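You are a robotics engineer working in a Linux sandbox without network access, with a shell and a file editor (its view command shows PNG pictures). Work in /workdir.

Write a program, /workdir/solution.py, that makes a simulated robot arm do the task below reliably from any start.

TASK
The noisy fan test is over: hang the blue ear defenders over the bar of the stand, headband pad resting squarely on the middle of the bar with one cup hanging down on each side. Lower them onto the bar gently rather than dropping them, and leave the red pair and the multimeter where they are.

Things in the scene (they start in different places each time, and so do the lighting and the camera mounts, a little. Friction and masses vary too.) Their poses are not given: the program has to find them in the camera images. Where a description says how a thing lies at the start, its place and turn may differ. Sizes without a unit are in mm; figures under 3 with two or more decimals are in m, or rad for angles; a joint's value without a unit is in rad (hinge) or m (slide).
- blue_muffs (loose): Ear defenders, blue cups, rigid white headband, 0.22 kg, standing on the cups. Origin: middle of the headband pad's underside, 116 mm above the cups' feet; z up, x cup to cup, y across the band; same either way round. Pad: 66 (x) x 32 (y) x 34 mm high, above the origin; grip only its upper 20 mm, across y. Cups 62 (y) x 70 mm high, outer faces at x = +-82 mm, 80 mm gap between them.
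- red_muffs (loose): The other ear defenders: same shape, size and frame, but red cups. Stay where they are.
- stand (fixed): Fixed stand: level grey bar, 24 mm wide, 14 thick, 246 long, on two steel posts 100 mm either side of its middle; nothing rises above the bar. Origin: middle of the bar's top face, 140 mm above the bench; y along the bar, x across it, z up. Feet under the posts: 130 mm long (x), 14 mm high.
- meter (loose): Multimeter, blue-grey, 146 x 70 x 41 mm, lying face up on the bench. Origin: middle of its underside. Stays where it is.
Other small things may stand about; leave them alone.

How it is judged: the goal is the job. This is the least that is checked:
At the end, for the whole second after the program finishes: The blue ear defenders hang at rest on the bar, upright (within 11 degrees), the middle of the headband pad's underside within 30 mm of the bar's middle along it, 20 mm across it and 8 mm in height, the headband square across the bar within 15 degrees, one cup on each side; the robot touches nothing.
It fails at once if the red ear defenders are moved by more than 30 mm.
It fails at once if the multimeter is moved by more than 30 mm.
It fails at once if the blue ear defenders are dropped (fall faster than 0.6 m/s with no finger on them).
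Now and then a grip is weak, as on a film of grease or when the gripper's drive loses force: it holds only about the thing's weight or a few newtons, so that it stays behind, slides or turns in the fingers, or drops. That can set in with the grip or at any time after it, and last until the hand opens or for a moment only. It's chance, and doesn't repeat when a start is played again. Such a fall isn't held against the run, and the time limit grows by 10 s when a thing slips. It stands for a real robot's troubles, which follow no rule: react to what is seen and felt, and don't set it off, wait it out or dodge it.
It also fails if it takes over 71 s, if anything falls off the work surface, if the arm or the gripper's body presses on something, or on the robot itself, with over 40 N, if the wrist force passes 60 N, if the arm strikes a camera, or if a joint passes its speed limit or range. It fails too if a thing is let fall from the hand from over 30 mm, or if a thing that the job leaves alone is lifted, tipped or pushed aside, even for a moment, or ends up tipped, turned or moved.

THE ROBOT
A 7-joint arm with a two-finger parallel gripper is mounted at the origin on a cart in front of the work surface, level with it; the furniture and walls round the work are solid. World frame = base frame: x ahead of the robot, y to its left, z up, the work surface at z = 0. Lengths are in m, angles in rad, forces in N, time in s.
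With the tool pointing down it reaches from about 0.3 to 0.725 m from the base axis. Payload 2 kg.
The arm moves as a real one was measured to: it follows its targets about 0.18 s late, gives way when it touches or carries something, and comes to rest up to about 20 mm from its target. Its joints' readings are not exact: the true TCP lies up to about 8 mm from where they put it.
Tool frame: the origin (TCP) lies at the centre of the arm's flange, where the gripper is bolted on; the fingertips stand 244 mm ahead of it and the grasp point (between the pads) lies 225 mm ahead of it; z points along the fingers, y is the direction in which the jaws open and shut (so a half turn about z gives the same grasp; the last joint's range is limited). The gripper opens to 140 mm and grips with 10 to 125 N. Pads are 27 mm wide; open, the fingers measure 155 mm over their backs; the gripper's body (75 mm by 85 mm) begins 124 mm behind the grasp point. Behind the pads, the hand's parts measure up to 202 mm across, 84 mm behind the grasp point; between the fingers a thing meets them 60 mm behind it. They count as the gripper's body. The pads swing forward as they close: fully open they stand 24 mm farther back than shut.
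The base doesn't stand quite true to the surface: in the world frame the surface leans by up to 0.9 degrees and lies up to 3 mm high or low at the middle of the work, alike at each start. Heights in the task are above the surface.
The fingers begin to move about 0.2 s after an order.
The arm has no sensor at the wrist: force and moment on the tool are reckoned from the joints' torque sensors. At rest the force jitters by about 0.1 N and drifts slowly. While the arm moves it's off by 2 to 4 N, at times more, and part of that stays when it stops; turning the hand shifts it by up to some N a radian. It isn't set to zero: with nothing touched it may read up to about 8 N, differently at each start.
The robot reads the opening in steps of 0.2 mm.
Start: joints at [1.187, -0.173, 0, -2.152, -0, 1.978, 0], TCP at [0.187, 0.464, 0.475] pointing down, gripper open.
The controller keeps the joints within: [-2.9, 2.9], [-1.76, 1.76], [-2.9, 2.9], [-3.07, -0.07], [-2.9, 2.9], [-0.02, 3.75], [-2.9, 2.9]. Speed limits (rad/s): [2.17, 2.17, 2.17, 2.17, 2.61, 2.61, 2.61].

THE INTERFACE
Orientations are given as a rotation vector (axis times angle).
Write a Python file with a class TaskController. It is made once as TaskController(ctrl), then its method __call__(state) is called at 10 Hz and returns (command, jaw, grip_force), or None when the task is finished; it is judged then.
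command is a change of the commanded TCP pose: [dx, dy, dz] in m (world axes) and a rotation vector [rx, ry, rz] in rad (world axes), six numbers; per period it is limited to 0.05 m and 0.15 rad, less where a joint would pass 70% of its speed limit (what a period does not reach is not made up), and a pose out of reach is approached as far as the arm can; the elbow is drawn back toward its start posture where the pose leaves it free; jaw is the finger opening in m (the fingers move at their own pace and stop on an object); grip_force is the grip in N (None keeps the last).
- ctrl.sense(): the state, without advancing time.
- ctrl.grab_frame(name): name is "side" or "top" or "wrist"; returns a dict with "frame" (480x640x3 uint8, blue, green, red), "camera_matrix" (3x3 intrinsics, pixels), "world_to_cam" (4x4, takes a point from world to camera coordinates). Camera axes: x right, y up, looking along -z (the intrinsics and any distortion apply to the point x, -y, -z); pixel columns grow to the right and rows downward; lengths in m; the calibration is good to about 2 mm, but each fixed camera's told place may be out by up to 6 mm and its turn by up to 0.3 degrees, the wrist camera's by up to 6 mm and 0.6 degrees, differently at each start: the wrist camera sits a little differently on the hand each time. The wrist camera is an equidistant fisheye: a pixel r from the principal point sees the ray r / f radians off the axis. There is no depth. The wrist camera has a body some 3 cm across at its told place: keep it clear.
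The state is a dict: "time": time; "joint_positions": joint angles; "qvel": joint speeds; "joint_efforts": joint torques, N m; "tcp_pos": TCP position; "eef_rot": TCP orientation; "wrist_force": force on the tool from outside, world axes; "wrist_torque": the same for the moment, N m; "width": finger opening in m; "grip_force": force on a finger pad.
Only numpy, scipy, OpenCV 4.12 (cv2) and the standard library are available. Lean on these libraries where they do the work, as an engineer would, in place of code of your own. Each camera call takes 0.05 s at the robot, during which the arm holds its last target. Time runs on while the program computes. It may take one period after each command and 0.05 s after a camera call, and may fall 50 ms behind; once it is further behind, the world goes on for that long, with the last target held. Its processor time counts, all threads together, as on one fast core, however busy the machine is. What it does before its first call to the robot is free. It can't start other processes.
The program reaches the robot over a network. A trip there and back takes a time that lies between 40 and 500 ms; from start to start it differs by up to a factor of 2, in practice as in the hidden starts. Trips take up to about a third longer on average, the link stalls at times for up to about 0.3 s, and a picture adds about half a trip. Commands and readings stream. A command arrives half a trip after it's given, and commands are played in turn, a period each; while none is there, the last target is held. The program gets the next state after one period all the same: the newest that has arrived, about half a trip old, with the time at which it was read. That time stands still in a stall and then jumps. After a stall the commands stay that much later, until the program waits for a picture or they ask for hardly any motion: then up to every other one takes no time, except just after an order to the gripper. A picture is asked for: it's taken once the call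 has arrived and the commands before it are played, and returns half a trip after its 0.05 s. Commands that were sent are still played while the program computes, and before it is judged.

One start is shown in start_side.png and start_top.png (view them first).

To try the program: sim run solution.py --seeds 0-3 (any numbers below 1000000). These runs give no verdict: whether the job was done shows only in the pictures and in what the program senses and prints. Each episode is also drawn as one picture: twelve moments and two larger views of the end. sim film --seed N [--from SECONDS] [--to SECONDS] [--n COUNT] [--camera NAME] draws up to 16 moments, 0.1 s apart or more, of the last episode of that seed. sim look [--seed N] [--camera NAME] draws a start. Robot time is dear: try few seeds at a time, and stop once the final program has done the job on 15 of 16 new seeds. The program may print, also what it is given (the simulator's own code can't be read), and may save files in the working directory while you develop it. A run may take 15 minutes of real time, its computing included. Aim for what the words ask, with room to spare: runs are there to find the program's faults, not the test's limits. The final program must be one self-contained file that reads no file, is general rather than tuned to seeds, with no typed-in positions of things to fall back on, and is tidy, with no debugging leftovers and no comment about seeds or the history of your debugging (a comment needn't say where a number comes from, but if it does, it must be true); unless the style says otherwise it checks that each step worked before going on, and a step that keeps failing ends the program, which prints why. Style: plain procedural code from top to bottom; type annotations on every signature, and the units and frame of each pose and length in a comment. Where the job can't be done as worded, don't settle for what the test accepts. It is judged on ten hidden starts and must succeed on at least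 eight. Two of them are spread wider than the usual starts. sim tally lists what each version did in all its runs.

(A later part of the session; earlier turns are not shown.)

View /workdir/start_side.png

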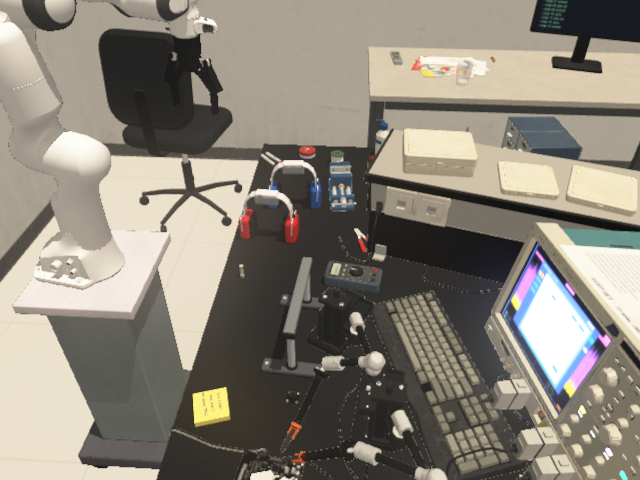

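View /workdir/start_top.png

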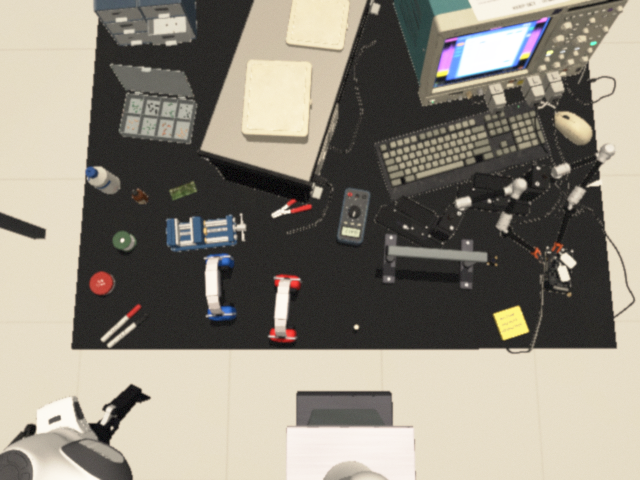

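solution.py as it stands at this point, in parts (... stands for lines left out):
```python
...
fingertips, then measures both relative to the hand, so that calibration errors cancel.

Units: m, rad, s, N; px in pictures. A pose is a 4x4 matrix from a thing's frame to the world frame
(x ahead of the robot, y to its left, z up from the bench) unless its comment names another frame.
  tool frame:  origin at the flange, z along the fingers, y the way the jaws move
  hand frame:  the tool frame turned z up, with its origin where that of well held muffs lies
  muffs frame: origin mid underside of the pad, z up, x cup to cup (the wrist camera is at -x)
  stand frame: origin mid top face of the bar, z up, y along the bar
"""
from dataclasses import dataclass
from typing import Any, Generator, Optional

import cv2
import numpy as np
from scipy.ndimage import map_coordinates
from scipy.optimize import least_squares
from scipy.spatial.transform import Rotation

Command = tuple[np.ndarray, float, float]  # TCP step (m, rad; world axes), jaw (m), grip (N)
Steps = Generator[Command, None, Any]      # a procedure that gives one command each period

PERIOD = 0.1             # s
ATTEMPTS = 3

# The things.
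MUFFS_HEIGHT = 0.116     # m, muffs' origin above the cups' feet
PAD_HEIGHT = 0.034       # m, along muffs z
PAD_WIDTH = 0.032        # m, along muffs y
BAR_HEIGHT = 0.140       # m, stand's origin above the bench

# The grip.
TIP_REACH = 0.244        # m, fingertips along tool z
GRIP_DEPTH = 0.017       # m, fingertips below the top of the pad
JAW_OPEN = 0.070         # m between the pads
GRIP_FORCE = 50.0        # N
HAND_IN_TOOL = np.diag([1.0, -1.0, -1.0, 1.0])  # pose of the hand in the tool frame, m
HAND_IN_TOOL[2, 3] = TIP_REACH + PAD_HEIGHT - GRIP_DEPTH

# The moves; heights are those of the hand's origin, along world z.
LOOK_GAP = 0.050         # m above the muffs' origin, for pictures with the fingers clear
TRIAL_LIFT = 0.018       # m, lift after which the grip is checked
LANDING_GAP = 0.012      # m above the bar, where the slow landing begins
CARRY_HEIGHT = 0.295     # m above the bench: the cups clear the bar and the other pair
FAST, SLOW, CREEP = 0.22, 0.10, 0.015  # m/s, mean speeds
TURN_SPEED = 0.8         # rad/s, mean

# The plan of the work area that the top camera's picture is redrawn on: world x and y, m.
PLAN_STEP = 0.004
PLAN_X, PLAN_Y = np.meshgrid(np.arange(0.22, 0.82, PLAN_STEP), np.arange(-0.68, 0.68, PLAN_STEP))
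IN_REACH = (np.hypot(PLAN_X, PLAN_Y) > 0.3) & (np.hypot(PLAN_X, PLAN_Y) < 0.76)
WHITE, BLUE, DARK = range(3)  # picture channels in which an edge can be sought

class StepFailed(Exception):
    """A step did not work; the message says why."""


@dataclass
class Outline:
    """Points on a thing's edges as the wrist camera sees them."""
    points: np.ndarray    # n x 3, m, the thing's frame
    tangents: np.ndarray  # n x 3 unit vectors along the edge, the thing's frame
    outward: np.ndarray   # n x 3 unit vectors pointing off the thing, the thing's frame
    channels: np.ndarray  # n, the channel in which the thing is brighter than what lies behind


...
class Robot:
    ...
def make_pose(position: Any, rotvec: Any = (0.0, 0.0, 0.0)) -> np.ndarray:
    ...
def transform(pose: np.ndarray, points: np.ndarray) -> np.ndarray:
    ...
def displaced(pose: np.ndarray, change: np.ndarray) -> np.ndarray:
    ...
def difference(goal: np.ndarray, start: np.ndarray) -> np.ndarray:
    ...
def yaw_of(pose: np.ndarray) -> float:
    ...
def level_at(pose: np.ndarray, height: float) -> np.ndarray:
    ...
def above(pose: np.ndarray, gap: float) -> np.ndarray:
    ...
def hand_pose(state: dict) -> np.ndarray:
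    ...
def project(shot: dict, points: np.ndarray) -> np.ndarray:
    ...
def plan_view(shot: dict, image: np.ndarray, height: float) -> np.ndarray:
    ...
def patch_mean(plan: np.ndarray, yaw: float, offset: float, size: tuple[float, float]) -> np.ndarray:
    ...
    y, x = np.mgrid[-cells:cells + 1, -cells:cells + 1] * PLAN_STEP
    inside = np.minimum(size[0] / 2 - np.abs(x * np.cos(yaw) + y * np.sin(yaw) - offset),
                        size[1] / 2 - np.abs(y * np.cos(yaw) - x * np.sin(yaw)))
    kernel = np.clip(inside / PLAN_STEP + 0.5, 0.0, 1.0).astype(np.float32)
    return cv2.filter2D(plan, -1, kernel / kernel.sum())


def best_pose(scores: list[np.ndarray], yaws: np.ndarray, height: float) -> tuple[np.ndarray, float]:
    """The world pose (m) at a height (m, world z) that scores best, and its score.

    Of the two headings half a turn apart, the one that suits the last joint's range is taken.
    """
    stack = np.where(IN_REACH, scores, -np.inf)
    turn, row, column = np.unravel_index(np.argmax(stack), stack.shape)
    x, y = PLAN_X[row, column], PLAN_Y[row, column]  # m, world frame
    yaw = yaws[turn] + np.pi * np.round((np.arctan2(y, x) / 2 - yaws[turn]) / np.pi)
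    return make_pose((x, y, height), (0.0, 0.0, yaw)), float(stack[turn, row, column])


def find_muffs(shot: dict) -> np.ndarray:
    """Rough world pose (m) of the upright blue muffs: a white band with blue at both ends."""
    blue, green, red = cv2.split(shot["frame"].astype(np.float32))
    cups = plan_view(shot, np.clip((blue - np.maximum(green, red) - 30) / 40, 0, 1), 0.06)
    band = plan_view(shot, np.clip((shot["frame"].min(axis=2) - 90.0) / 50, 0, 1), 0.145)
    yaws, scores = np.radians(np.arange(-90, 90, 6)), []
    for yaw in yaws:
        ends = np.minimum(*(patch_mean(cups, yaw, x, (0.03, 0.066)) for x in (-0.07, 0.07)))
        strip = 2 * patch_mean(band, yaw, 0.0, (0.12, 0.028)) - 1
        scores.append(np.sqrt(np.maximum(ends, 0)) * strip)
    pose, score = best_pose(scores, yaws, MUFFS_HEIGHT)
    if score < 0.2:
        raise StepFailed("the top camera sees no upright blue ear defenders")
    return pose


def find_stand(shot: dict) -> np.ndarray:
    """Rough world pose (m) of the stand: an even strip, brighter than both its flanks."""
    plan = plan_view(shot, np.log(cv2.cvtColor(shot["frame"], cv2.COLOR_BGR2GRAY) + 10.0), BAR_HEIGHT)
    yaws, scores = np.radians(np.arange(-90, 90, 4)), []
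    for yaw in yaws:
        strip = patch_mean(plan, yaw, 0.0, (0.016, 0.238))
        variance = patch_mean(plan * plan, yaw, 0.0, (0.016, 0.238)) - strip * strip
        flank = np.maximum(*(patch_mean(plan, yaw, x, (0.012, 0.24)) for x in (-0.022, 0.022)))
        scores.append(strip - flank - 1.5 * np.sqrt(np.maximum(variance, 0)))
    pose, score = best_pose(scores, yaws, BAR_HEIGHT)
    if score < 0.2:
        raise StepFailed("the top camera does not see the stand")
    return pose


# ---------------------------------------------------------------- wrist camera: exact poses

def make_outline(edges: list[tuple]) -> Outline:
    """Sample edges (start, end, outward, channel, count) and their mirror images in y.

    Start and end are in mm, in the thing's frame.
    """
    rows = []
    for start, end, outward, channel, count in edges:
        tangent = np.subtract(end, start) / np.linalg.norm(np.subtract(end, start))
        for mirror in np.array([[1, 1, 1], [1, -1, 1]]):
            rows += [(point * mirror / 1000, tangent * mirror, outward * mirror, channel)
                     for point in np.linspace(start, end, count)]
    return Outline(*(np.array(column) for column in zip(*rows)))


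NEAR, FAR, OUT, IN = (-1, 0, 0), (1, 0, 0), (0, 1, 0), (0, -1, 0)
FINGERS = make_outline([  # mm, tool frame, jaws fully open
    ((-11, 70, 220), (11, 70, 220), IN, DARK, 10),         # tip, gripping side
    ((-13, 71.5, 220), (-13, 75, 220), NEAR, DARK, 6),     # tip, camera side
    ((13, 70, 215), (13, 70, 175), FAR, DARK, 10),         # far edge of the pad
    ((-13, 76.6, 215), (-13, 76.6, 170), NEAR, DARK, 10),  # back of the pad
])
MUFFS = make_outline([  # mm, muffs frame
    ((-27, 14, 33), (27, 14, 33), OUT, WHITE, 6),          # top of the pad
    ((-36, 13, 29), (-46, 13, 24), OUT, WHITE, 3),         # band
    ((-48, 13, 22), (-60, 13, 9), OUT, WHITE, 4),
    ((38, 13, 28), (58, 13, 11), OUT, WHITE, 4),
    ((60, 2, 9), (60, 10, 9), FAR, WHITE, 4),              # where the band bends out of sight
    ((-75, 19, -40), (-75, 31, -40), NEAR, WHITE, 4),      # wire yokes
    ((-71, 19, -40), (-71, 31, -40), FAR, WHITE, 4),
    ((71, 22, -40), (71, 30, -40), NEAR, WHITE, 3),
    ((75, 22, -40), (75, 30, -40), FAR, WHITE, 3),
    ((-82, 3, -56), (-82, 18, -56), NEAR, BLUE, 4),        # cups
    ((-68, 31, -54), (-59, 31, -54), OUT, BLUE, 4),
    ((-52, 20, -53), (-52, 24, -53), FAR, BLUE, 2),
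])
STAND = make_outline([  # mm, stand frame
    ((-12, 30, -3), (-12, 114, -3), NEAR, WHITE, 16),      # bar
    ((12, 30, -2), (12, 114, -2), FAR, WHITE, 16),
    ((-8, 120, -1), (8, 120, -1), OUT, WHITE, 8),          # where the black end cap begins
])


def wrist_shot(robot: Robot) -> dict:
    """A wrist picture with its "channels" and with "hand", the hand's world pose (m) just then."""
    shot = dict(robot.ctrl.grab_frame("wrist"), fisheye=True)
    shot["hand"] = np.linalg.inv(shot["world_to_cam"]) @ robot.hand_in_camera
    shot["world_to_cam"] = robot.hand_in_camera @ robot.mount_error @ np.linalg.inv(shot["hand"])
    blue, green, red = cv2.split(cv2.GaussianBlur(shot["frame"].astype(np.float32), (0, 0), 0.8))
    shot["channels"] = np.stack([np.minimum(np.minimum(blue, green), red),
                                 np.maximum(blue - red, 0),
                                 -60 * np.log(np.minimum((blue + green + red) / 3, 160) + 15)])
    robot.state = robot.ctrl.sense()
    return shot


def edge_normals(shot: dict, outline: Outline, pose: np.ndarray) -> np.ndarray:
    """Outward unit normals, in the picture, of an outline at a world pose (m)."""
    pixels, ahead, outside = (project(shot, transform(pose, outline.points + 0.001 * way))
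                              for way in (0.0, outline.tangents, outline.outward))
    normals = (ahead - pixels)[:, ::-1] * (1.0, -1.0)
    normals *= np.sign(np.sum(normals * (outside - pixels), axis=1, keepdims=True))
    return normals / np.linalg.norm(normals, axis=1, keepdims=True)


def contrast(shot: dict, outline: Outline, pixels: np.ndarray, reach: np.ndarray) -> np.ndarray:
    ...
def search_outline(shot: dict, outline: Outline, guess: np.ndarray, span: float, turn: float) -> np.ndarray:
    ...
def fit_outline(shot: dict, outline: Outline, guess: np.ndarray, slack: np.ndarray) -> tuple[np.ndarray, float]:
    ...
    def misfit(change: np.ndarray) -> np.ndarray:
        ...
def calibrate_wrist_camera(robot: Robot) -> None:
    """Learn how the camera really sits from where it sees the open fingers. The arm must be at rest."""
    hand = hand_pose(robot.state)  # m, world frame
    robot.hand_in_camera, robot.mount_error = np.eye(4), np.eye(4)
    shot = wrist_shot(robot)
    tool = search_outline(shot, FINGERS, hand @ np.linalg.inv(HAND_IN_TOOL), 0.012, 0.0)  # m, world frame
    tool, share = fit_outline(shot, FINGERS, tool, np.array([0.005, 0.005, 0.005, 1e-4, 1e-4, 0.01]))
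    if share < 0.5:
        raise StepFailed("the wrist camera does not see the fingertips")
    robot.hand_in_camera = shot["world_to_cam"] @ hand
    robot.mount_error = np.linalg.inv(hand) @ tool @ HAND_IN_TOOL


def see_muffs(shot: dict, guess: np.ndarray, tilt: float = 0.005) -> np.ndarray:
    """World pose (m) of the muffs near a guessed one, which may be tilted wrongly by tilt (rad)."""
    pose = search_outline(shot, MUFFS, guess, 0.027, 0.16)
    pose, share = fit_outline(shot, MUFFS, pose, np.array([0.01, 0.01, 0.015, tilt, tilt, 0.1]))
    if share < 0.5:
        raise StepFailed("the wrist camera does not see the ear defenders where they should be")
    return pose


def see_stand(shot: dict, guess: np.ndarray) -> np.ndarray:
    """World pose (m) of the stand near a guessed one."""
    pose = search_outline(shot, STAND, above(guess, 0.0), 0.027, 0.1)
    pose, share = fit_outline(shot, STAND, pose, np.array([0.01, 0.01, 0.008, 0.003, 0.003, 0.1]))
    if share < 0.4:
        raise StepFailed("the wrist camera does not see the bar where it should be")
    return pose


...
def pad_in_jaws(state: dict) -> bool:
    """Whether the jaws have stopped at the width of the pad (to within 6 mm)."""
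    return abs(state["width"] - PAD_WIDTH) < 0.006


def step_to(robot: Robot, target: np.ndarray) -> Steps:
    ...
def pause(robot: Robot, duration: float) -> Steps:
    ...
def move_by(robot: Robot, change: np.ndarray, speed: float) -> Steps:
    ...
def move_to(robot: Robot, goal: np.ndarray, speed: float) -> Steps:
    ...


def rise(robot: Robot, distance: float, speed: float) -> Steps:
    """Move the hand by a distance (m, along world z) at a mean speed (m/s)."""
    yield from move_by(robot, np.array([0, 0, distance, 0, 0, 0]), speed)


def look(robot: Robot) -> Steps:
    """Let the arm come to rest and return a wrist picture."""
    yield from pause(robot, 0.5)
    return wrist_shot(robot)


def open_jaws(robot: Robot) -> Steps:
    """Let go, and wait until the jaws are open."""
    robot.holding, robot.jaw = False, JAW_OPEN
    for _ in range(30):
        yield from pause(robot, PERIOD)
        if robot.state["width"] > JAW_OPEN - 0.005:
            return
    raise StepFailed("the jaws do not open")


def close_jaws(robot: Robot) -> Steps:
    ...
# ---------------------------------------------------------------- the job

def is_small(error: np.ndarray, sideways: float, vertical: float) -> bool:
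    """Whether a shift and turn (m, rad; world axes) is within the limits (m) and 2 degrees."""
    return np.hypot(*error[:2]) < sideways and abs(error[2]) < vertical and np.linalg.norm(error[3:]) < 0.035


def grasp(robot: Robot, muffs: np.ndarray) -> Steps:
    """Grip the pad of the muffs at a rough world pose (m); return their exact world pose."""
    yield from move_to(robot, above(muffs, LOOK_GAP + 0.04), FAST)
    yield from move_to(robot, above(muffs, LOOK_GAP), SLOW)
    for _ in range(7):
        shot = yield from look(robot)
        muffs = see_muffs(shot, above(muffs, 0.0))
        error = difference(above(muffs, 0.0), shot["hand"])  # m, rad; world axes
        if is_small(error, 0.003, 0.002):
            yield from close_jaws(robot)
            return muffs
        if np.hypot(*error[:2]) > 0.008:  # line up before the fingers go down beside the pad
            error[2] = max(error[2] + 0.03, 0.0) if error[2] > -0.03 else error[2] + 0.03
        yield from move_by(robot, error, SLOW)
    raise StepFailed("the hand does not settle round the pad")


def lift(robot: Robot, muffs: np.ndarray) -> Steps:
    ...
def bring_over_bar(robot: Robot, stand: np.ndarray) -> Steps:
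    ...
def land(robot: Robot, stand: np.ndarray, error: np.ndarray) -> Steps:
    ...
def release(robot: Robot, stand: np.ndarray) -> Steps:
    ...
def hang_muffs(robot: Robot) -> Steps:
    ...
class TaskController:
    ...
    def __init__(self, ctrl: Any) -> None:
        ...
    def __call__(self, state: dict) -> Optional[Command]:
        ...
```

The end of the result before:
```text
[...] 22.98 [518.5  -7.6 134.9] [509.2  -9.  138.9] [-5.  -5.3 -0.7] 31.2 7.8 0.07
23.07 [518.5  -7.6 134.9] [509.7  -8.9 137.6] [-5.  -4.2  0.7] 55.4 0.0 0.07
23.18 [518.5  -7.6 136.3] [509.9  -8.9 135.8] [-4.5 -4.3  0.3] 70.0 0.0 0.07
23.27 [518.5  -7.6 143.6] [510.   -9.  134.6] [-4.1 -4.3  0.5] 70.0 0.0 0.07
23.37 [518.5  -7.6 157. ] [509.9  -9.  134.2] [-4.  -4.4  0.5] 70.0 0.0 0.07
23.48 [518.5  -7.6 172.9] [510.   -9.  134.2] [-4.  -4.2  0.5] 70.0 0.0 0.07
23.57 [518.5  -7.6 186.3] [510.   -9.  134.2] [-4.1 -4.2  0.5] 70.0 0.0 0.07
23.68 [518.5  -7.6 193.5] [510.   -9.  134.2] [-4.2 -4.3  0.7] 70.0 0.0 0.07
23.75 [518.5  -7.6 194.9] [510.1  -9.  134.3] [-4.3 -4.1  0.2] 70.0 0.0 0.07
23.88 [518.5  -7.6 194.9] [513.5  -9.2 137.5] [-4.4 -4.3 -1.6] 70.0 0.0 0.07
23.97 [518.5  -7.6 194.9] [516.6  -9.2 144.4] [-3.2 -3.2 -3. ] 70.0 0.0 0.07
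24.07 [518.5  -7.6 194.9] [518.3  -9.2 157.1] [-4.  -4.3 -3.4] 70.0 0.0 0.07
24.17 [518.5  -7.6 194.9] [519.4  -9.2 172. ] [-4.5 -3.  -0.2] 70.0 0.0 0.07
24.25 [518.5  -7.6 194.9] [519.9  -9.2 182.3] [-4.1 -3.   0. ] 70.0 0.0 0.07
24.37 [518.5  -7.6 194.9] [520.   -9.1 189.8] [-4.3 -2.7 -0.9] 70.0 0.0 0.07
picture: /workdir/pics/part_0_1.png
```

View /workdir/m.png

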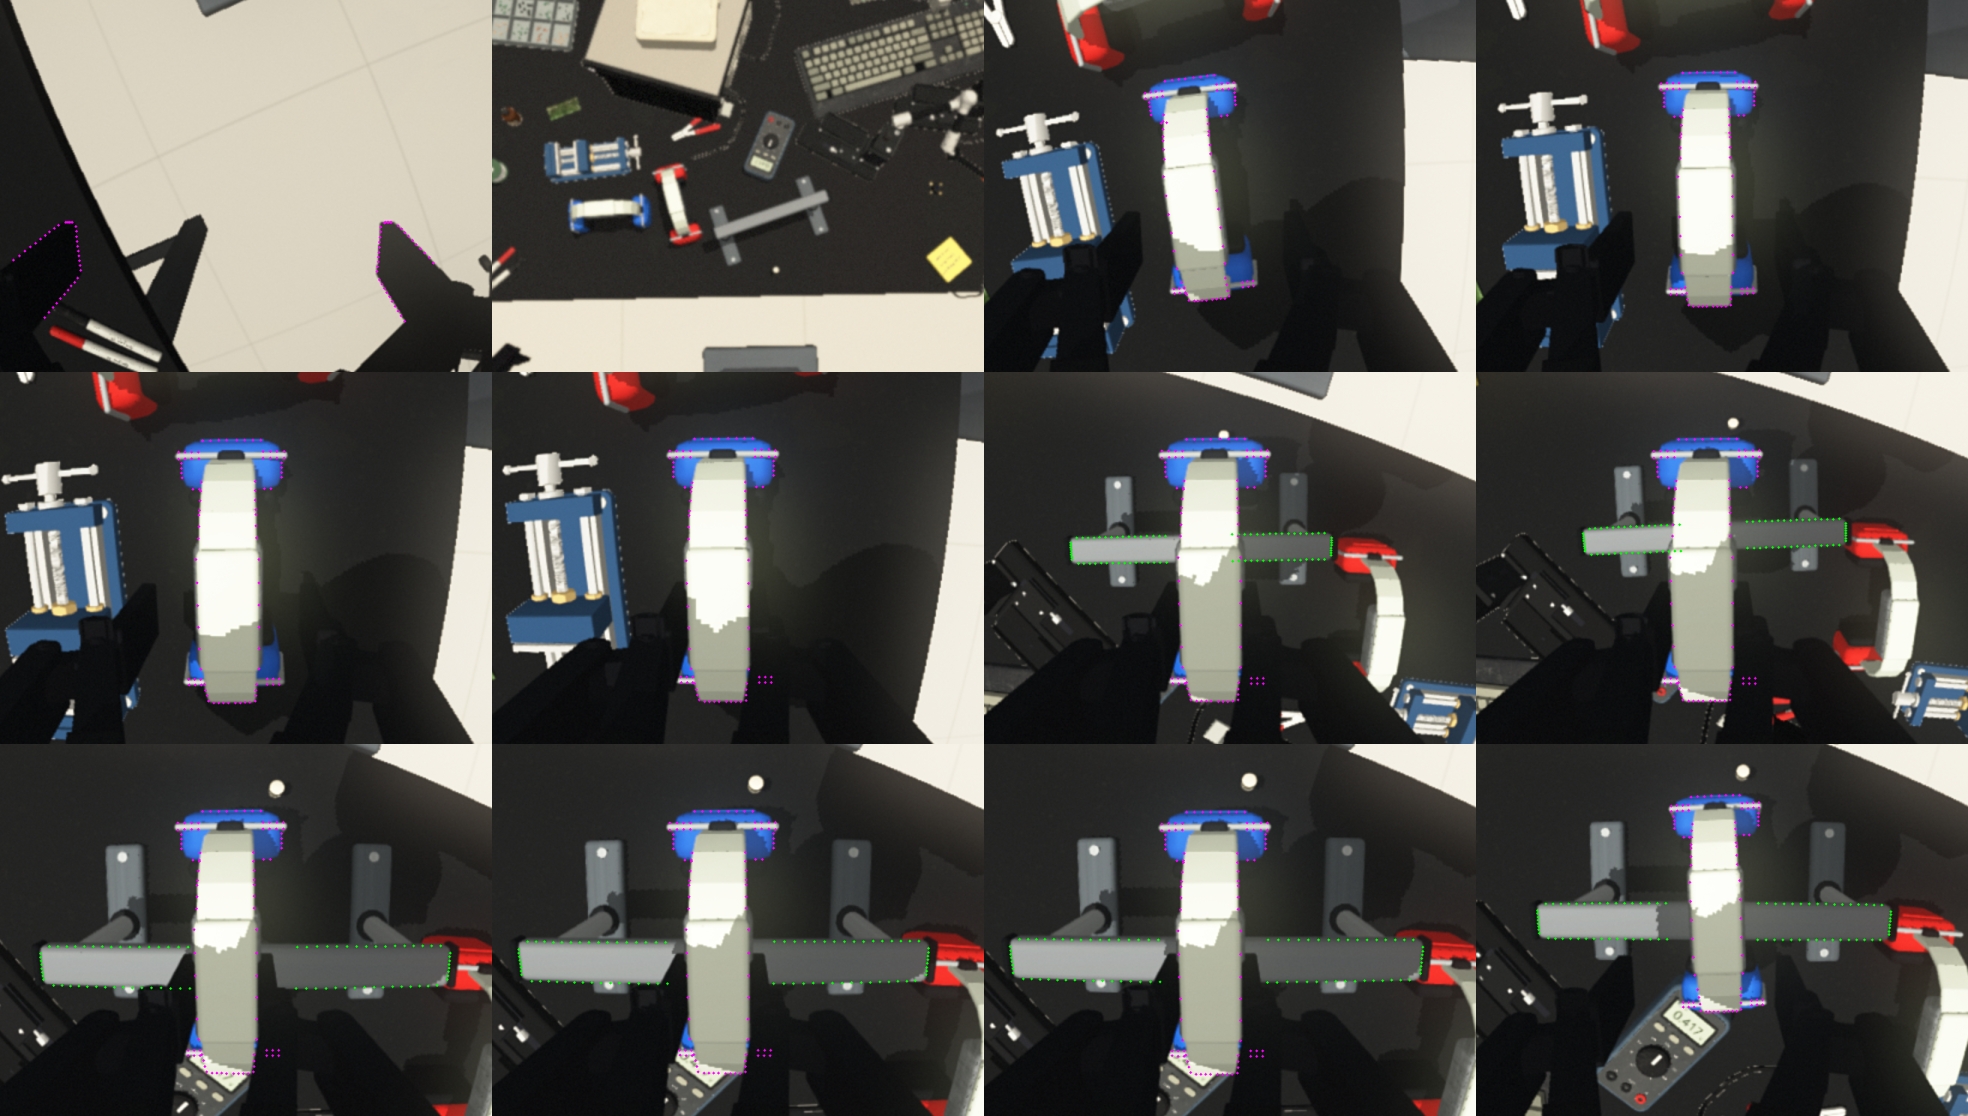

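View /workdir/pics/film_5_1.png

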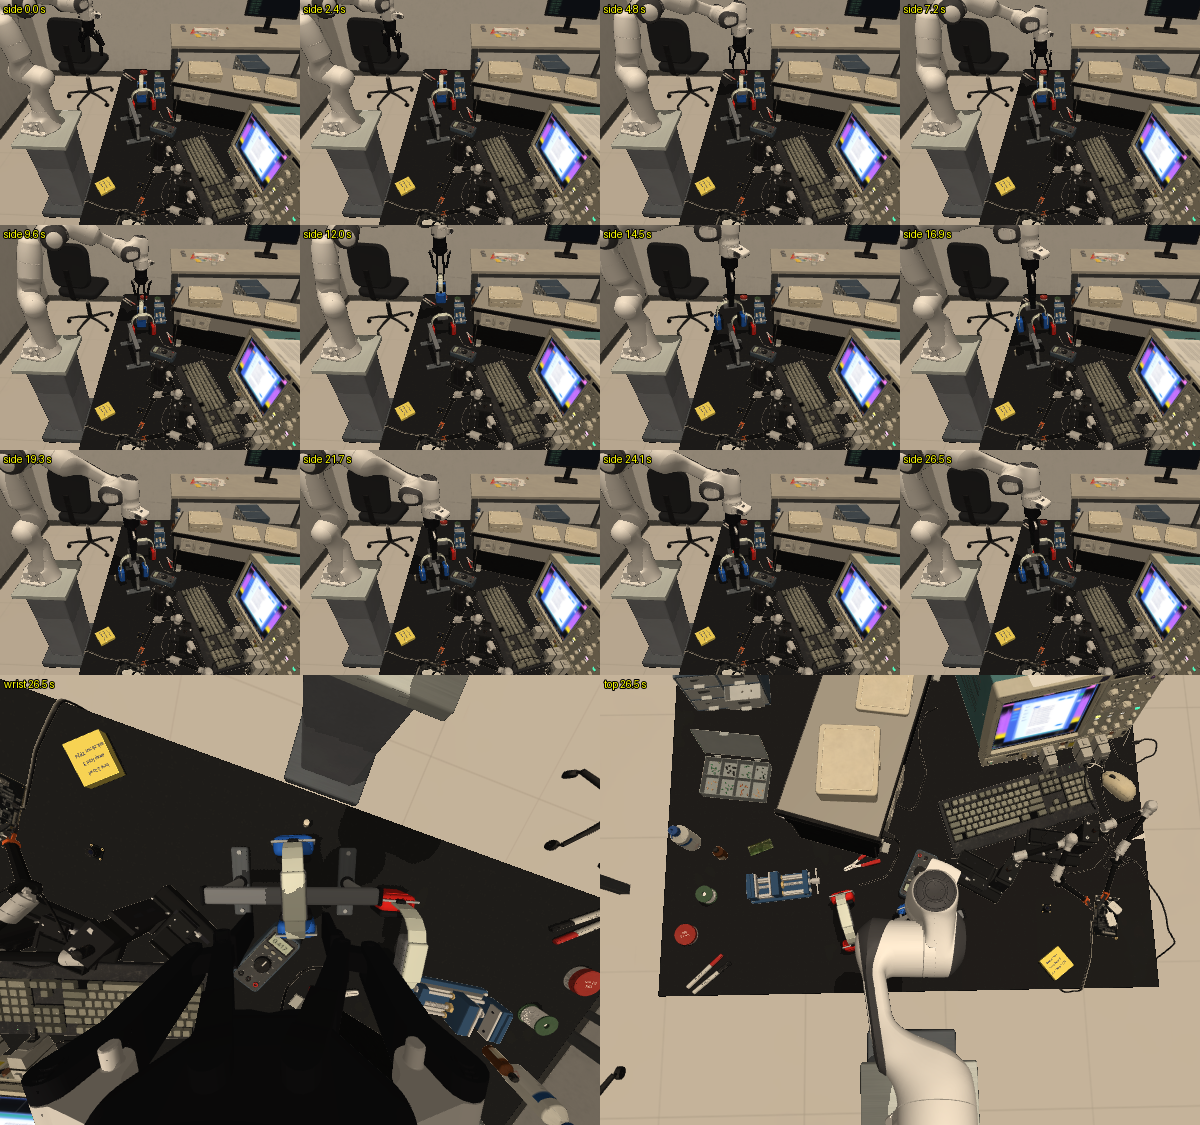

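```bash
cd /workdir; cat > mk.py <<'E'
import cv2,numpy as np,pickle,glob
D=pickle.load(open(sorted(glob.glob('d/p_*'))[0],'rb'))['top']
sift=cv2.SIFT_create();k0,d0=sift.detectAndCompute(D['frame'],None)
S={}
for seed,i in enumerate(list(range(1,7))+list(range(9,39)),1):
    im=cv2.imread(f'pics/look_{i}.png');k,d=sift.detectAndCompute(im,None)
    m=[a for a,b in cv2.BFMatcher().knnMatch(d,d0,k=2) if a.distance<.7*b.distance]
    H,_=cv2.findHomography(np.float32([k[a.queryIdx].pt for a in m]),np.float32([k0[a.trainIdx].pt for a in m]),cv2.RANSAC,2)
    S[seed]=dict(D,frame=cv2.warpPerspective(im,H,(640,480),flags=cv2.INTER_CUBIC))
pickle.dump(S,open('d/tops.pkl','wb'))
E
python3 mk.py; cat > e.py <<'E'
from solution import *
import pickle,glob
S=pickle.load(open('d/tops.pkl','rb'));out=[]
X,Y=np.meshgrid(np.arange(.78,.48,-.0008),np.arange(.13,-.17,-.0008),indexing='ij')
for s in (1,8,12,13,28,15,20,21):
    out.append(cv2.remap(S[s]['frame'],project(S[s],np.dstack([X,Y,0*X+.03])).astype('f4'),None,cv2.INTER_CUBIC))
n=out[0].shape[1::-1]
P=pickle.load(open(sorted(glob.glob('d/p_*'))[1],'rb'))
out.append(cv2.resize(P['side']['frame'][245:325,325:405],n,interpolation=cv2.INTER_CUBIC))
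L,F,_=pickle.load(open('d/s1.pkl','rb'))
out.append(cv2.resize(F[-1]['frame'][280:420,240:380],n,interpolation=cv2.INTER_CUBIC))
cv2.imwrite('m.png',np.vstack([np.hstack(out[:5]),np.hstack(out[5:])]))
for o in out[:8]: print(o[110,130:260:6].T)
E
python3 e.py | head -30
```

View /workdir/m.png

```text
[[ 41  45  90  85  86  85  93  93  89  90  87  85  86  88  81  84 104  69
   41  38  37  45]
 [ 42  45  90  92  93  92  99 100  97  95  94  93  93  95  90  90 102  65
   42  42  41  49]
 [ 45  45  81  91  94  96 102 103 100  98  97  96  96  97  92  94  99  60
   44  43  42  52]]
[[167 224 204 215 204 211 222 210 216 208 108 113  73  45  45  44  45  46
   45  42  56  50]
 [198 248 236 243 235 241 247 240 243 244 123 117  75  47  47  48  48  49
   47  47  58  52]
 [201 249 237 243 236 242 247 241 243 246 126 114  70  52  49  48  49  50
   50  48  60  50]]
[[ 41  41  44  43  43  39  39  65  99  99 100 100 112 100  94  81 110 110
  100  98 120 103]
 [ 40  43  47  44  45  40  39  57  97 100 103 101 114 102  97  84 114 113
  100  99 124  99]
 [ 43  43  47  44  46  42  41  51  89 100 103 102 115 105  97  83 114 113
  102  99 120  89]]
[[48 45 47 47 44 46 44 46 46 47 48 47 41 44 47 44 49 44 47 44 48 69]
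 [49 46 49 47 47 49 47 46 45 49 50 49 42 45 48 46 49 46 49 46 51 71]
 [50 49 52 48 46 52 48 47 47 50 52 50 44 45 49 48 50 46 49 48 51 74]]
[[101 102 103 100  98 112 110  44  37  41  41  41  42  39  40  34  41  37
   44  39  51  59]
 [102 102 102 100  98 111  99  43  38  42  40  42  41  42  43  36  43  37
   43  40  51  60]
 [102 101 103  99  97 108  89  42  38  43  42  42  43  39  39  37  43  38
   42  42  52  58]]
[[ 51  55  50  80 125 123 122 113 111 122 122 127 131 118 107 104  89  51
   51  47  56  67]
 [ 52  57  52  74 123 123 121 112 111 118 122 128 130 116 107 103  83  54
```

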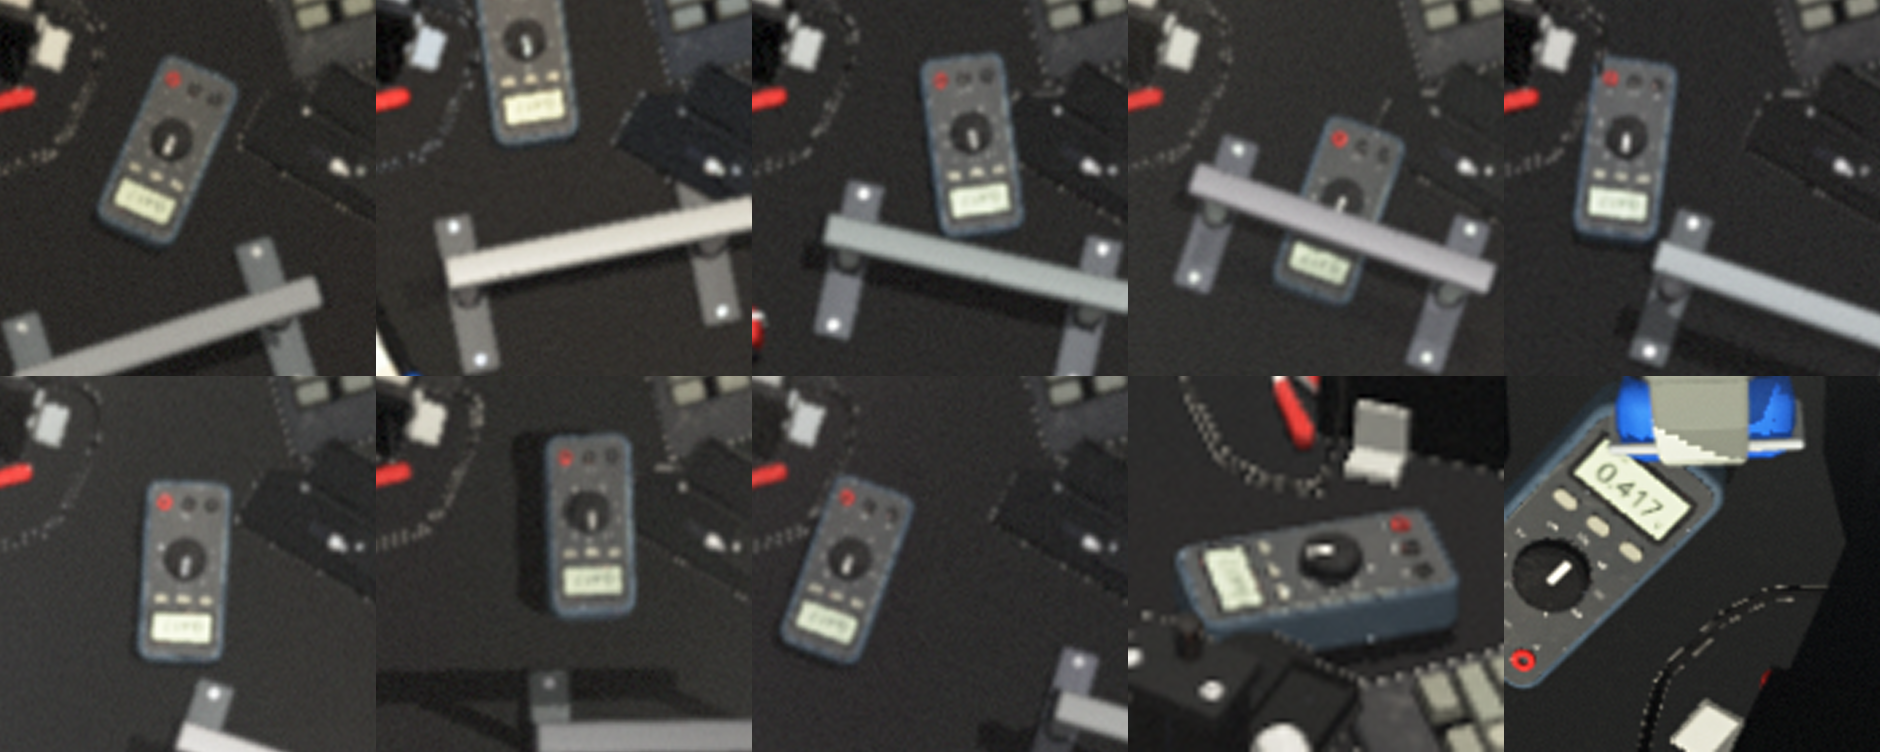

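```bash
cd /workdir; cat > ed1.py <<'E'
s=open('solution.py').read()
def rep(a,b):
    global s
    assert s.count(a)==1,a
    s=s.replace(a,b)
def between(a,b,new):
    global s
    i=s.index(a);j=s.index(b,i);s=s[:i]+new+s[j:]
rep("z up, y along the bar\n","z up, y along the bar\n  meter frame: origin mid underside of the multimeter, z up, x from the display to the dial\n")
rep("PAD_WIDTH = 0.032        # m, along muffs y\n","")
rep("JAW_OPEN = 0.070         # m between the pads\n","JAW_OPEN = 0.076         # m along tool y\nJAW_ON_PAD = 0.030       # m along tool y, with the pad squeezed\n")
rep("BAR_HEIGHT = 0.140       # m, stand's origin above the bench\n","BAR_HEIGHT = 0.140       # m, stand's origin above the bench\nMETER_FACE = 0.031       # m, multimeter's face above the bench\n")
rep("LANDING_GAP = 0.012","LANDING_GAP = 0.016")
rep("TRIAL_LIFT = 0.018","TRIAL_LIFT = 0.022")
between("def best_pose","def find_muffs",'''def best_pose(scores: list[np.ndarray], yaws: np.ndarray, height: float, name: str) -> np.ndarray:
    """The world pose (m) at a height (m, world z) that scores best, given a plan for each yaw (rad)."""
    stack = np.where(IN_REACH, scores, -np.inf)
    if stack.max() < 0.2:
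        raise StepFailed(f"the top camera does not see {name}")
    turn, row, column = np.unravel_index(np.argmax(stack), stack.shape)
    return make_pose((PLAN_X[row, column], PLAN_Y[row, column], height), (0.0, 0.0, yaws[turn]))


def facing_out(pose: np.ndarray) -> np.ndarray:
    """An upright world pose (m) or its half turn, whichever better suits the last joint's range."""
    half_turns = np.round((np.arctan2(pose[1, 3], pose[0, 3]) / 2 - yaw_of(pose)) / np.pi)
    return pose @ make_pose((0.0, 0.0, 0.0), (0.0, 0.0, np.pi * half_turns))


''')
between("    pose, score = best_pose(scores, yaws, MUFFS_HEIGHT)","\n\ndef find_stand",'    return facing_out(best_pose(scores, yaws, MUFFS_HEIGHT, "the blue ear defenders standing upright"))\n')
between("    pose, score = best_pose(scores, yaws, BAR_HEIGHT)","\n\n# ----",'''    return facing_out(best_pose(scores, yaws, BAR_HEIGHT, "the stand"))


def find_meter(shot: dict) -> np.ndarray:
    """Rough world pose (m) of the multimeter: a grey face, with a bright display near one end."""
    plan = plan_view(shot, np.log(cv2.cvtColor(shot["frame"], cv2.COLOR_BGR2GRAY) + 10.0), METER_FACE)
    yaws, scores = np.radians(np.arange(-180, 180, 10)), []
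    for yaw in yaws:
        face = patch_mean(plan, yaw, 0.0, (0.146, 0.070)) - patch_mean(plan, yaw, 0.0, (0.176, 0.1))
        display = patch_mean(plan, yaw, -0.046, (0.022, 0.044)) - patch_mean(plan, yaw, -0.046, (0.046, 0.066))
        far_end = patch_mean(plan, yaw, 0.052, (0.04, 0.066)) - patch_mean(plan, yaw, 0.062, (0.06, 0.1))
        scores.append(np.minimum(np.minimum(2 * face, 2 * far_end), display))
    return best_pose(scores, yaws, 0.0, "the multimeter")
''')
rep("< 0.76)","< 0.8)")
rep("    ((-8, 120, -1), (8, 120, -1), OUT, WHITE, 8),          # where the black end cap begins\n])\n",'''    ((-8, 118, -1), (8, 118, -1), OUT, WHITE, 8),          # where the black end cap begins
])
METER = make_outline([  # mm, meter frame
    ((-62, 34, 30), (62, 34, 30), OUT, WHITE, 14),         # case
    ((72, 4, 30), (72, 24, 30), FAR, WHITE, 4),
    ((-72, 4, 30), (-72, 24, 30), NEAR, WHITE, 4),
    ((-58, 3, 31), (-58, 18, 31), NEAR, WHITE, 3),         # display
    ((-34, 3, 31), (-34, 18, 31), FAR, WHITE, 3),
    ((-53, 23, 31), (-39, 23, 31), OUT, WHITE, 3),
])
''')
rep("wrist camera: exact poses","outlines: exact poses")
rep("as the wrist camera sees them","as they are seen from above")
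between("def wrist_shot","def edge_normals",'''def take_shot(robot: Robot, camera: str) -> dict:
    """A camera's picture and calibration, with the "channels" in which edges are sought."""
    shot = dict(robot.ctrl.grab_frame(camera), fisheye=camera == "wrist")
    blue, green, red = cv2.split(cv2.GaussianBlur(shot["frame"].astype(np.float32), (0, 0), 0.8))
    shot["channels"] = np.stack([np.minimum(np.minimum(blue, green), red),
                                 np.maximum(blue - red, 0),
                                 -60 * np.log(np.minimum((blue + green + red) / 3, 160) + 15)])
    robot.state = robot.ctrl.sense()
    return shot


''')
rep('''    robot.hand_in_camera, robot.mount_error = np.eye(4), np.eye(4)
    shot = wrist_shot(robot)
''','')
rep('''    hand = hand_pose(robot.state)  # m, world frame
''','''    shot = take_shot(robot, "wrist")
    hand = hand_pose(robot.state)  # m, world frame
''')
rep("from scipy.ndimage import map_coordinates\n","")
between("def look(","def open_jaws",'''def look(robot: Robot) -> Steps:
    """Let the arm come to rest; return a wrist picture with "hand", the hand's world pose (m)."""
    yield from pause(robot, 0.5)
    shot = take_shot(robot, "wrist")
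    shot["hand"] = np.linalg.inv(shot["world_to_cam"]) @ robot.hand_in_camera
    shot["world_to_cam"] = robot.hand_in_camera @ robot.mount_error @ np.linalg.inv(shot["hand"])
    return shot


''')
rep('''        raise StepFailed("the wrist camera does not see the bar where it should be")
    return pose
''','''        raise StepFailed("the bar is not seen where it should be")
    return pose


def see_meter(shot: dict, guess: np.ndarray) -> np.ndarray:
    """World pose (m) of the multimeter near a guessed one."""
    pose = search_outline(shot, METER, guess, 0.012, 0.16)
    pose, share = fit_outline(shot, METER, pose, np.array([0.01, 0.01, 1e-4, 1e-4, 1e-4, 0.1]))
    if share < 0.5:
        raise StepFailed("the multimeter is not seen where it should be")
    return pose
''')
rep("the wrist camera does not see the ear defenders where they should be","the ear defenders are not seen where they should be")
rep("- PAD_WIDTH)","- JAW_ON_PAD)")
between("def grasp(","class TaskController",'''def choose_spot(shot: dict, stand: np.ndarray) -> tuple[np.ndarray, bool]:
    """Where to hang the muffs (pose in the stand frame, m), and whether the cups hang free there.

    Hanging cups reach lower than the multimeter's face, so this is the spot nearest the bar's
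    middle that clears the multimeter or, failing that, its dial. The stand's world pose (m) must
    come from the same top picture.
    """
    try:
        stand_in_meter = np.linalg.inv(see_meter(shot, find_meter(shot))) @ stand  # m, meter frame
    except StepFailed as failure:
        print(f"Aiming at the bar's middle: {failure}.")
        return np.eye(4), True
    soles = np.array([(side * x, y, 0.0) for side in (-1, 1) for x in np.linspace(0.04, 0.082, 5)
                      for y in np.linspace(-0.031, 0.031, 17)])  # m, muffs frame
    offsets = sorted(product(np.linspace(-0.004, 0.004, 5), np.linspace(-0.02, 0.02, 11), np.linspace(-0.1, 0.1, 5)),
                     key=lambda offset: np.linalg.norm(np.divide(offset, (0.004, 0.012, 0.08))))  # m, m, rad
    spots = [make_pose((across, along, 0.0), (0.0, 0.0, turn)) for across, along, turn in offsets]
    case, dial = ((0.0, 0.0), (0.073, 0.035)), ((0.01, 0.0), (0.017, 0.017))  # centre, half size; m, meter frame
    for (centre, half_size), room, free in ((case, 0.006, True), (case, 0.002, True), (dial, 0.002, False)):
        for spot in spots:
            outside = np.abs(transform(stand_in_meter @ spot, soles)[:, :2] - centre) - half_size  # m
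            if np.linalg.norm(np.maximum(outside, 0), axis=1).min() > room:
                return spot, free
    return np.eye(4), False


def grasp(robot: Robot, muffs: np.ndarray) -> Steps:
    """Grip the pad of the muffs at a rough world pose (m); return their exact world pose."""
    yield from move_to(robot, above(muffs, LOOK_GAP + 0.04), FAST)
    yield from move_to(robot, above(muffs, LOOK_GAP), SLOW)
    for _ in range(CORRECTIONS):
        shot = yield from look(robot)
        muffs = see_muffs(shot, above(muffs, 0.0))
        error = difference(above(muffs, 0.0), shot["hand"])  # m, rad; world axes
        if is_small(error, 0.003, 0.002):
            yield from close_jaws(robot)
            return muffs
        if np.hypot(*error[:2]) > 0.008:  # line up before the fingers go down beside the pad
            error[2] = min(error[2] + 0.03, 0.0)
        yield from move_by(robot, error, SLOW)
    raise StepFailed("the hand does not settle round the pad")


def pick_up(robot: Robot, muffs: np.ndarray) -> Steps:
    """Grip the muffs at a rough world pose (m) and lift them a little; grip anew if they slide."""
    for _ in range(ATTEMPTS):
        muffs = yield from grasp(robot, muffs)
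        try:
            yield from rise(robot, TRIAL_LIFT, SLOW)
            shot = yield from look(robot)
            held = see_muffs(shot, above(shot["hand"], -TRIAL_LIFT / 4))  # m, world frame
            if shot["hand"][2, 3] - held[2, 3] < 0.004:
                return
            print("Gripping anew: the ear defenders slid in the fingers.")
            yield from rise(robot, muffs[2, 3] - held[2, 3] - 0.004, SLOW)
            yield from pause(robot, 0.3)
        except StepFailed as failure:
            print(f"Gripping anew: {failure}.")
        yield from open_jaws(robot)
    raise StepFailed("the ear defenders keep sliding out of the grip")


def bring_over_bar(robot: Robot, stand: np.ndarray, spot: np.ndarray) -> Steps:
    """Carry the muffs to just over a spot (m, stand frame) of the stand at a rough world pose (m).

    Returns the stand's exact world pose and the way left to the spot (m, rad; world axes).
    """
    yield from rise(robot, CARRY_HEIGHT - robot.target[2, 3], FAST)
    yield from move_to(robot, level_at(stand @ spot, CARRY_HEIGHT), FAST)
    for _ in range(CORRECTIONS):
        shot = yield from look(robot)
        stand = see_stand(shot, stand)
        way_left = difference(above(stand @ spot, 0.0), see_muffs(shot, shot["hand"]))
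        error = way_left + (0, 0, LANDING_GAP, 0, 0, 0)  # m, rad; world axes
        if is_small(error, 0.003, 0.008):
            return stand, way_left
        if np.hypot(*error[:2]) > 0.018:  # line up before the cups go down beside the bar
            error[2] = max(error[2], 0.0)
        yield from move_by(robot, error, SLOW)
    raise StepFailed("the ear defenders do not settle over the bar")


def land(robot: Robot, way_left: np.ndarray) -> Steps:
    """Creep the way left (m, rad; world axes), and on down until the muffs are felt to rest."""
    free_force = robot.state["wrist_force"][2]  # N, world z
    height = hand_pose(robot.state)[2, 3]       # m, world z
    yield from move_by(robot, way_left, CREEP)
    for _ in range(CORRECTIONS):
        shot = yield from look(robot)
        support = robot.state["wrist_force"][2] - free_force  # N, world z
        sunk, height = height - shot["hand"][2, 3], shot["hand"][2, 3]
        if support > 5.0 or (support > 1.0 and sunk < 0.001):
            return
        yield from rise(robot, -0.003, CREEP)
    raise StepFailed("the bar is not felt under the pad")


def release(robot: Robot, stand: np.ndarray, spot: np.ndarray) -> Steps:
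    """Let go at a spot (m, stand frame) of the stand (world pose, m) and back off.

    Returns the pose at which the muffs are then seen (m, stand frame).
    """
    yield from open_jaws(robot)
    yield from rise(robot, LOOK_GAP + 0.015, SLOW)
    shot = yield from look(robot)
    stand = see_stand(shot, stand)
    return np.linalg.inv(stand) @ see_muffs(shot, stand @ spot, tilt=0.1)


def check_hanging(hung: np.ndarray, free: bool) -> None:
    """Accept and report, or reject, the muffs' pose (m, stand frame); free is as in choose_spot."""
    across, along, height = 1000 * hung[:3, 3]  # mm, stand frame
    turn, tilt = np.degrees([yaw_of(hung), np.arccos(min(hung[2, 2], 1.0))])
    report = (f"{across:.1f} mm across, {along:.1f} mm along and {height:.1f} mm above the bar's middle, "
              f"turned {turn:.1f} and tilted {tilt:.1f} degrees")
    if abs(across) > 12 or abs(along) > 25 or abs(turn) > 10 or (free and (abs(height) > 6 or tilt > 8)):
        raise StepFailed(f"the ear defenders hang badly, {report}")
    if free:
        print(f"Done: the ear defenders hang {report}.")
    else:
        print(f"The multimeter lies where a cup should hang free. The ear defenders rest {report}.")


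def find_muffs_again(robot: Robot, stand: np.ndarray, home: np.ndarray) -> Steps:
    """Withdraw to home and return the muffs' rough pose, on the bench or the stand; world poses, m."""
    yield from open_jaws(robot)
    yield from move_to(robot, level_at(robot.target, CARRY_HEIGHT), FAST)
    yield from move_to(robot, home, FAST)
    muffs = find_muffs(take_shot(robot, "top"))
    across, along, _ = np.abs(transform(np.linalg.inv(stand), muffs[:3, 3]))  # m, stand frame
    return level_at(muffs, BAR_HEIGHT) if across < 0.045 and along < 0.125 else muffs


def hang_muffs(robot: Robot) -> Steps:
    """The whole job."""
    home = level_at(robot.target, CARRY_HEIGHT)  # m, world frame; out of the top camera's way
    calibrate_wrist_camera(robot)
    shot = take_shot(robot, "top")
    muffs, stand = find_muffs(shot), see_stand(shot, find_stand(shot))  # m, world frame
    spot, free = choose_spot(shot, stand)  # m, stand frame
    robot.jaw = JAW_OPEN
    for attempt in range(ATTEMPTS):
        try:
            if not robot.holding:
                if attempt > 0:
                    muffs = yield from find_muffs_again(robot, stand, home)
                yield from pick_up(robot, muffs)
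            stand, way_left = yield from bring_over_bar(robot, stand, spot)
            yield from land(robot, way_left)
            check_hanging((yield from release(robot, stand, spot)), free)
            return
        except StepFailed as failure:
            print(f"Attempt {attempt + 1} failed: {failure}.")
    raise StepFailed(f"{ATTEMPTS} attempts failed")


''')
rep("ATTEMPTS = 3\n","ATTEMPTS = 3             # tries at a step before giving up\nCORRECTIONS = 7          # looks allowed for closing in on a pose\n")
rep("from typing","from itertools import product\nfrom typing")
rep("CARRY_HEIGHT = 0.295","CARRY_HEIGHT = 0.300")
open('solution.py','w').write(s)
E
python3 ed1.py; cat > t2.py <<'E'
from solution import *
import pickle,time,types
cv2.setNumThreads(1);np.set_printoptions(precision=1,suppress=True)
S=pickle.load(open('d/tops.pkl','rb'));out=[]
for k,s in S.items():
    r=types.SimpleNamespace(ctrl=types.SimpleNamespace(grab_frame=lambda n:s,sense=lambda:0))
    t=time.time();sh=take_shot(r,'top');m=find_muffs(sh);b=see_stand(sh,find_stand(sh));sp,fr=choose_spot(sh,b);t=time.time()-t
    f=cv2.resize(s['frame'],None,fx=1.5,fy=1.5);it=[(m,MUFFS),(b,STAND)]
    try: me=see_meter(sh,find_meter(sh));it.append((me,METER))
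    except StepFailed: pass
    print(k,b[:3,3]*1e3,sp[:2,3]*1e3,round(yaw_of(sp),2),fr,round(t,2))
    for p,o in it:
        for u in project(sh,transform(p,o.points)): f[int(u[1]*1.5+.75),int(u[0]*1.5+.75)]=(0,255,0)
    out.append(f[220:490,200:760])
cv2.imwrite('m.png',np.vstack([np.hstack(out[i:i+4]) for i in range(0,36,4)]))
E
python3 t2.py
```

View /workdir/m.png

```text
Aiming at the bar's middle: the multimeter is not seen where it should be.
1 [451.  673.3 139.8] [0. 0.] 0.0 True 1.15
Aiming at the bar's middle: the multimeter is not seen where it should be.
2 [451.  677.  139.6] [0. 0.] 0.0 True 1.14
Aiming at the bar's middle: the multimeter is not seen where it should be.
3 [451.  674.6 139.6] [0. 0.] 0.0 True 1.17
Traceback (most recent call last):
  File "/workdir/t2.py", line 7, in <module>
    t=time.time();sh=take_shot(r,'top');m=find_muffs(sh);b=see_stand(sh,find_stand(sh));sp,fr=choose_spot(sh,b);t=time.time()-t
                                                           ~~~~~~~~~^^^^^^^^^^^^^^^^^^^
  File "/workdir/solution.py", line 363, in see_stand
    raise StepFailed("the bar is not seen where it should be")
solution.StepFailed: the bar is not seen where it should be
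```

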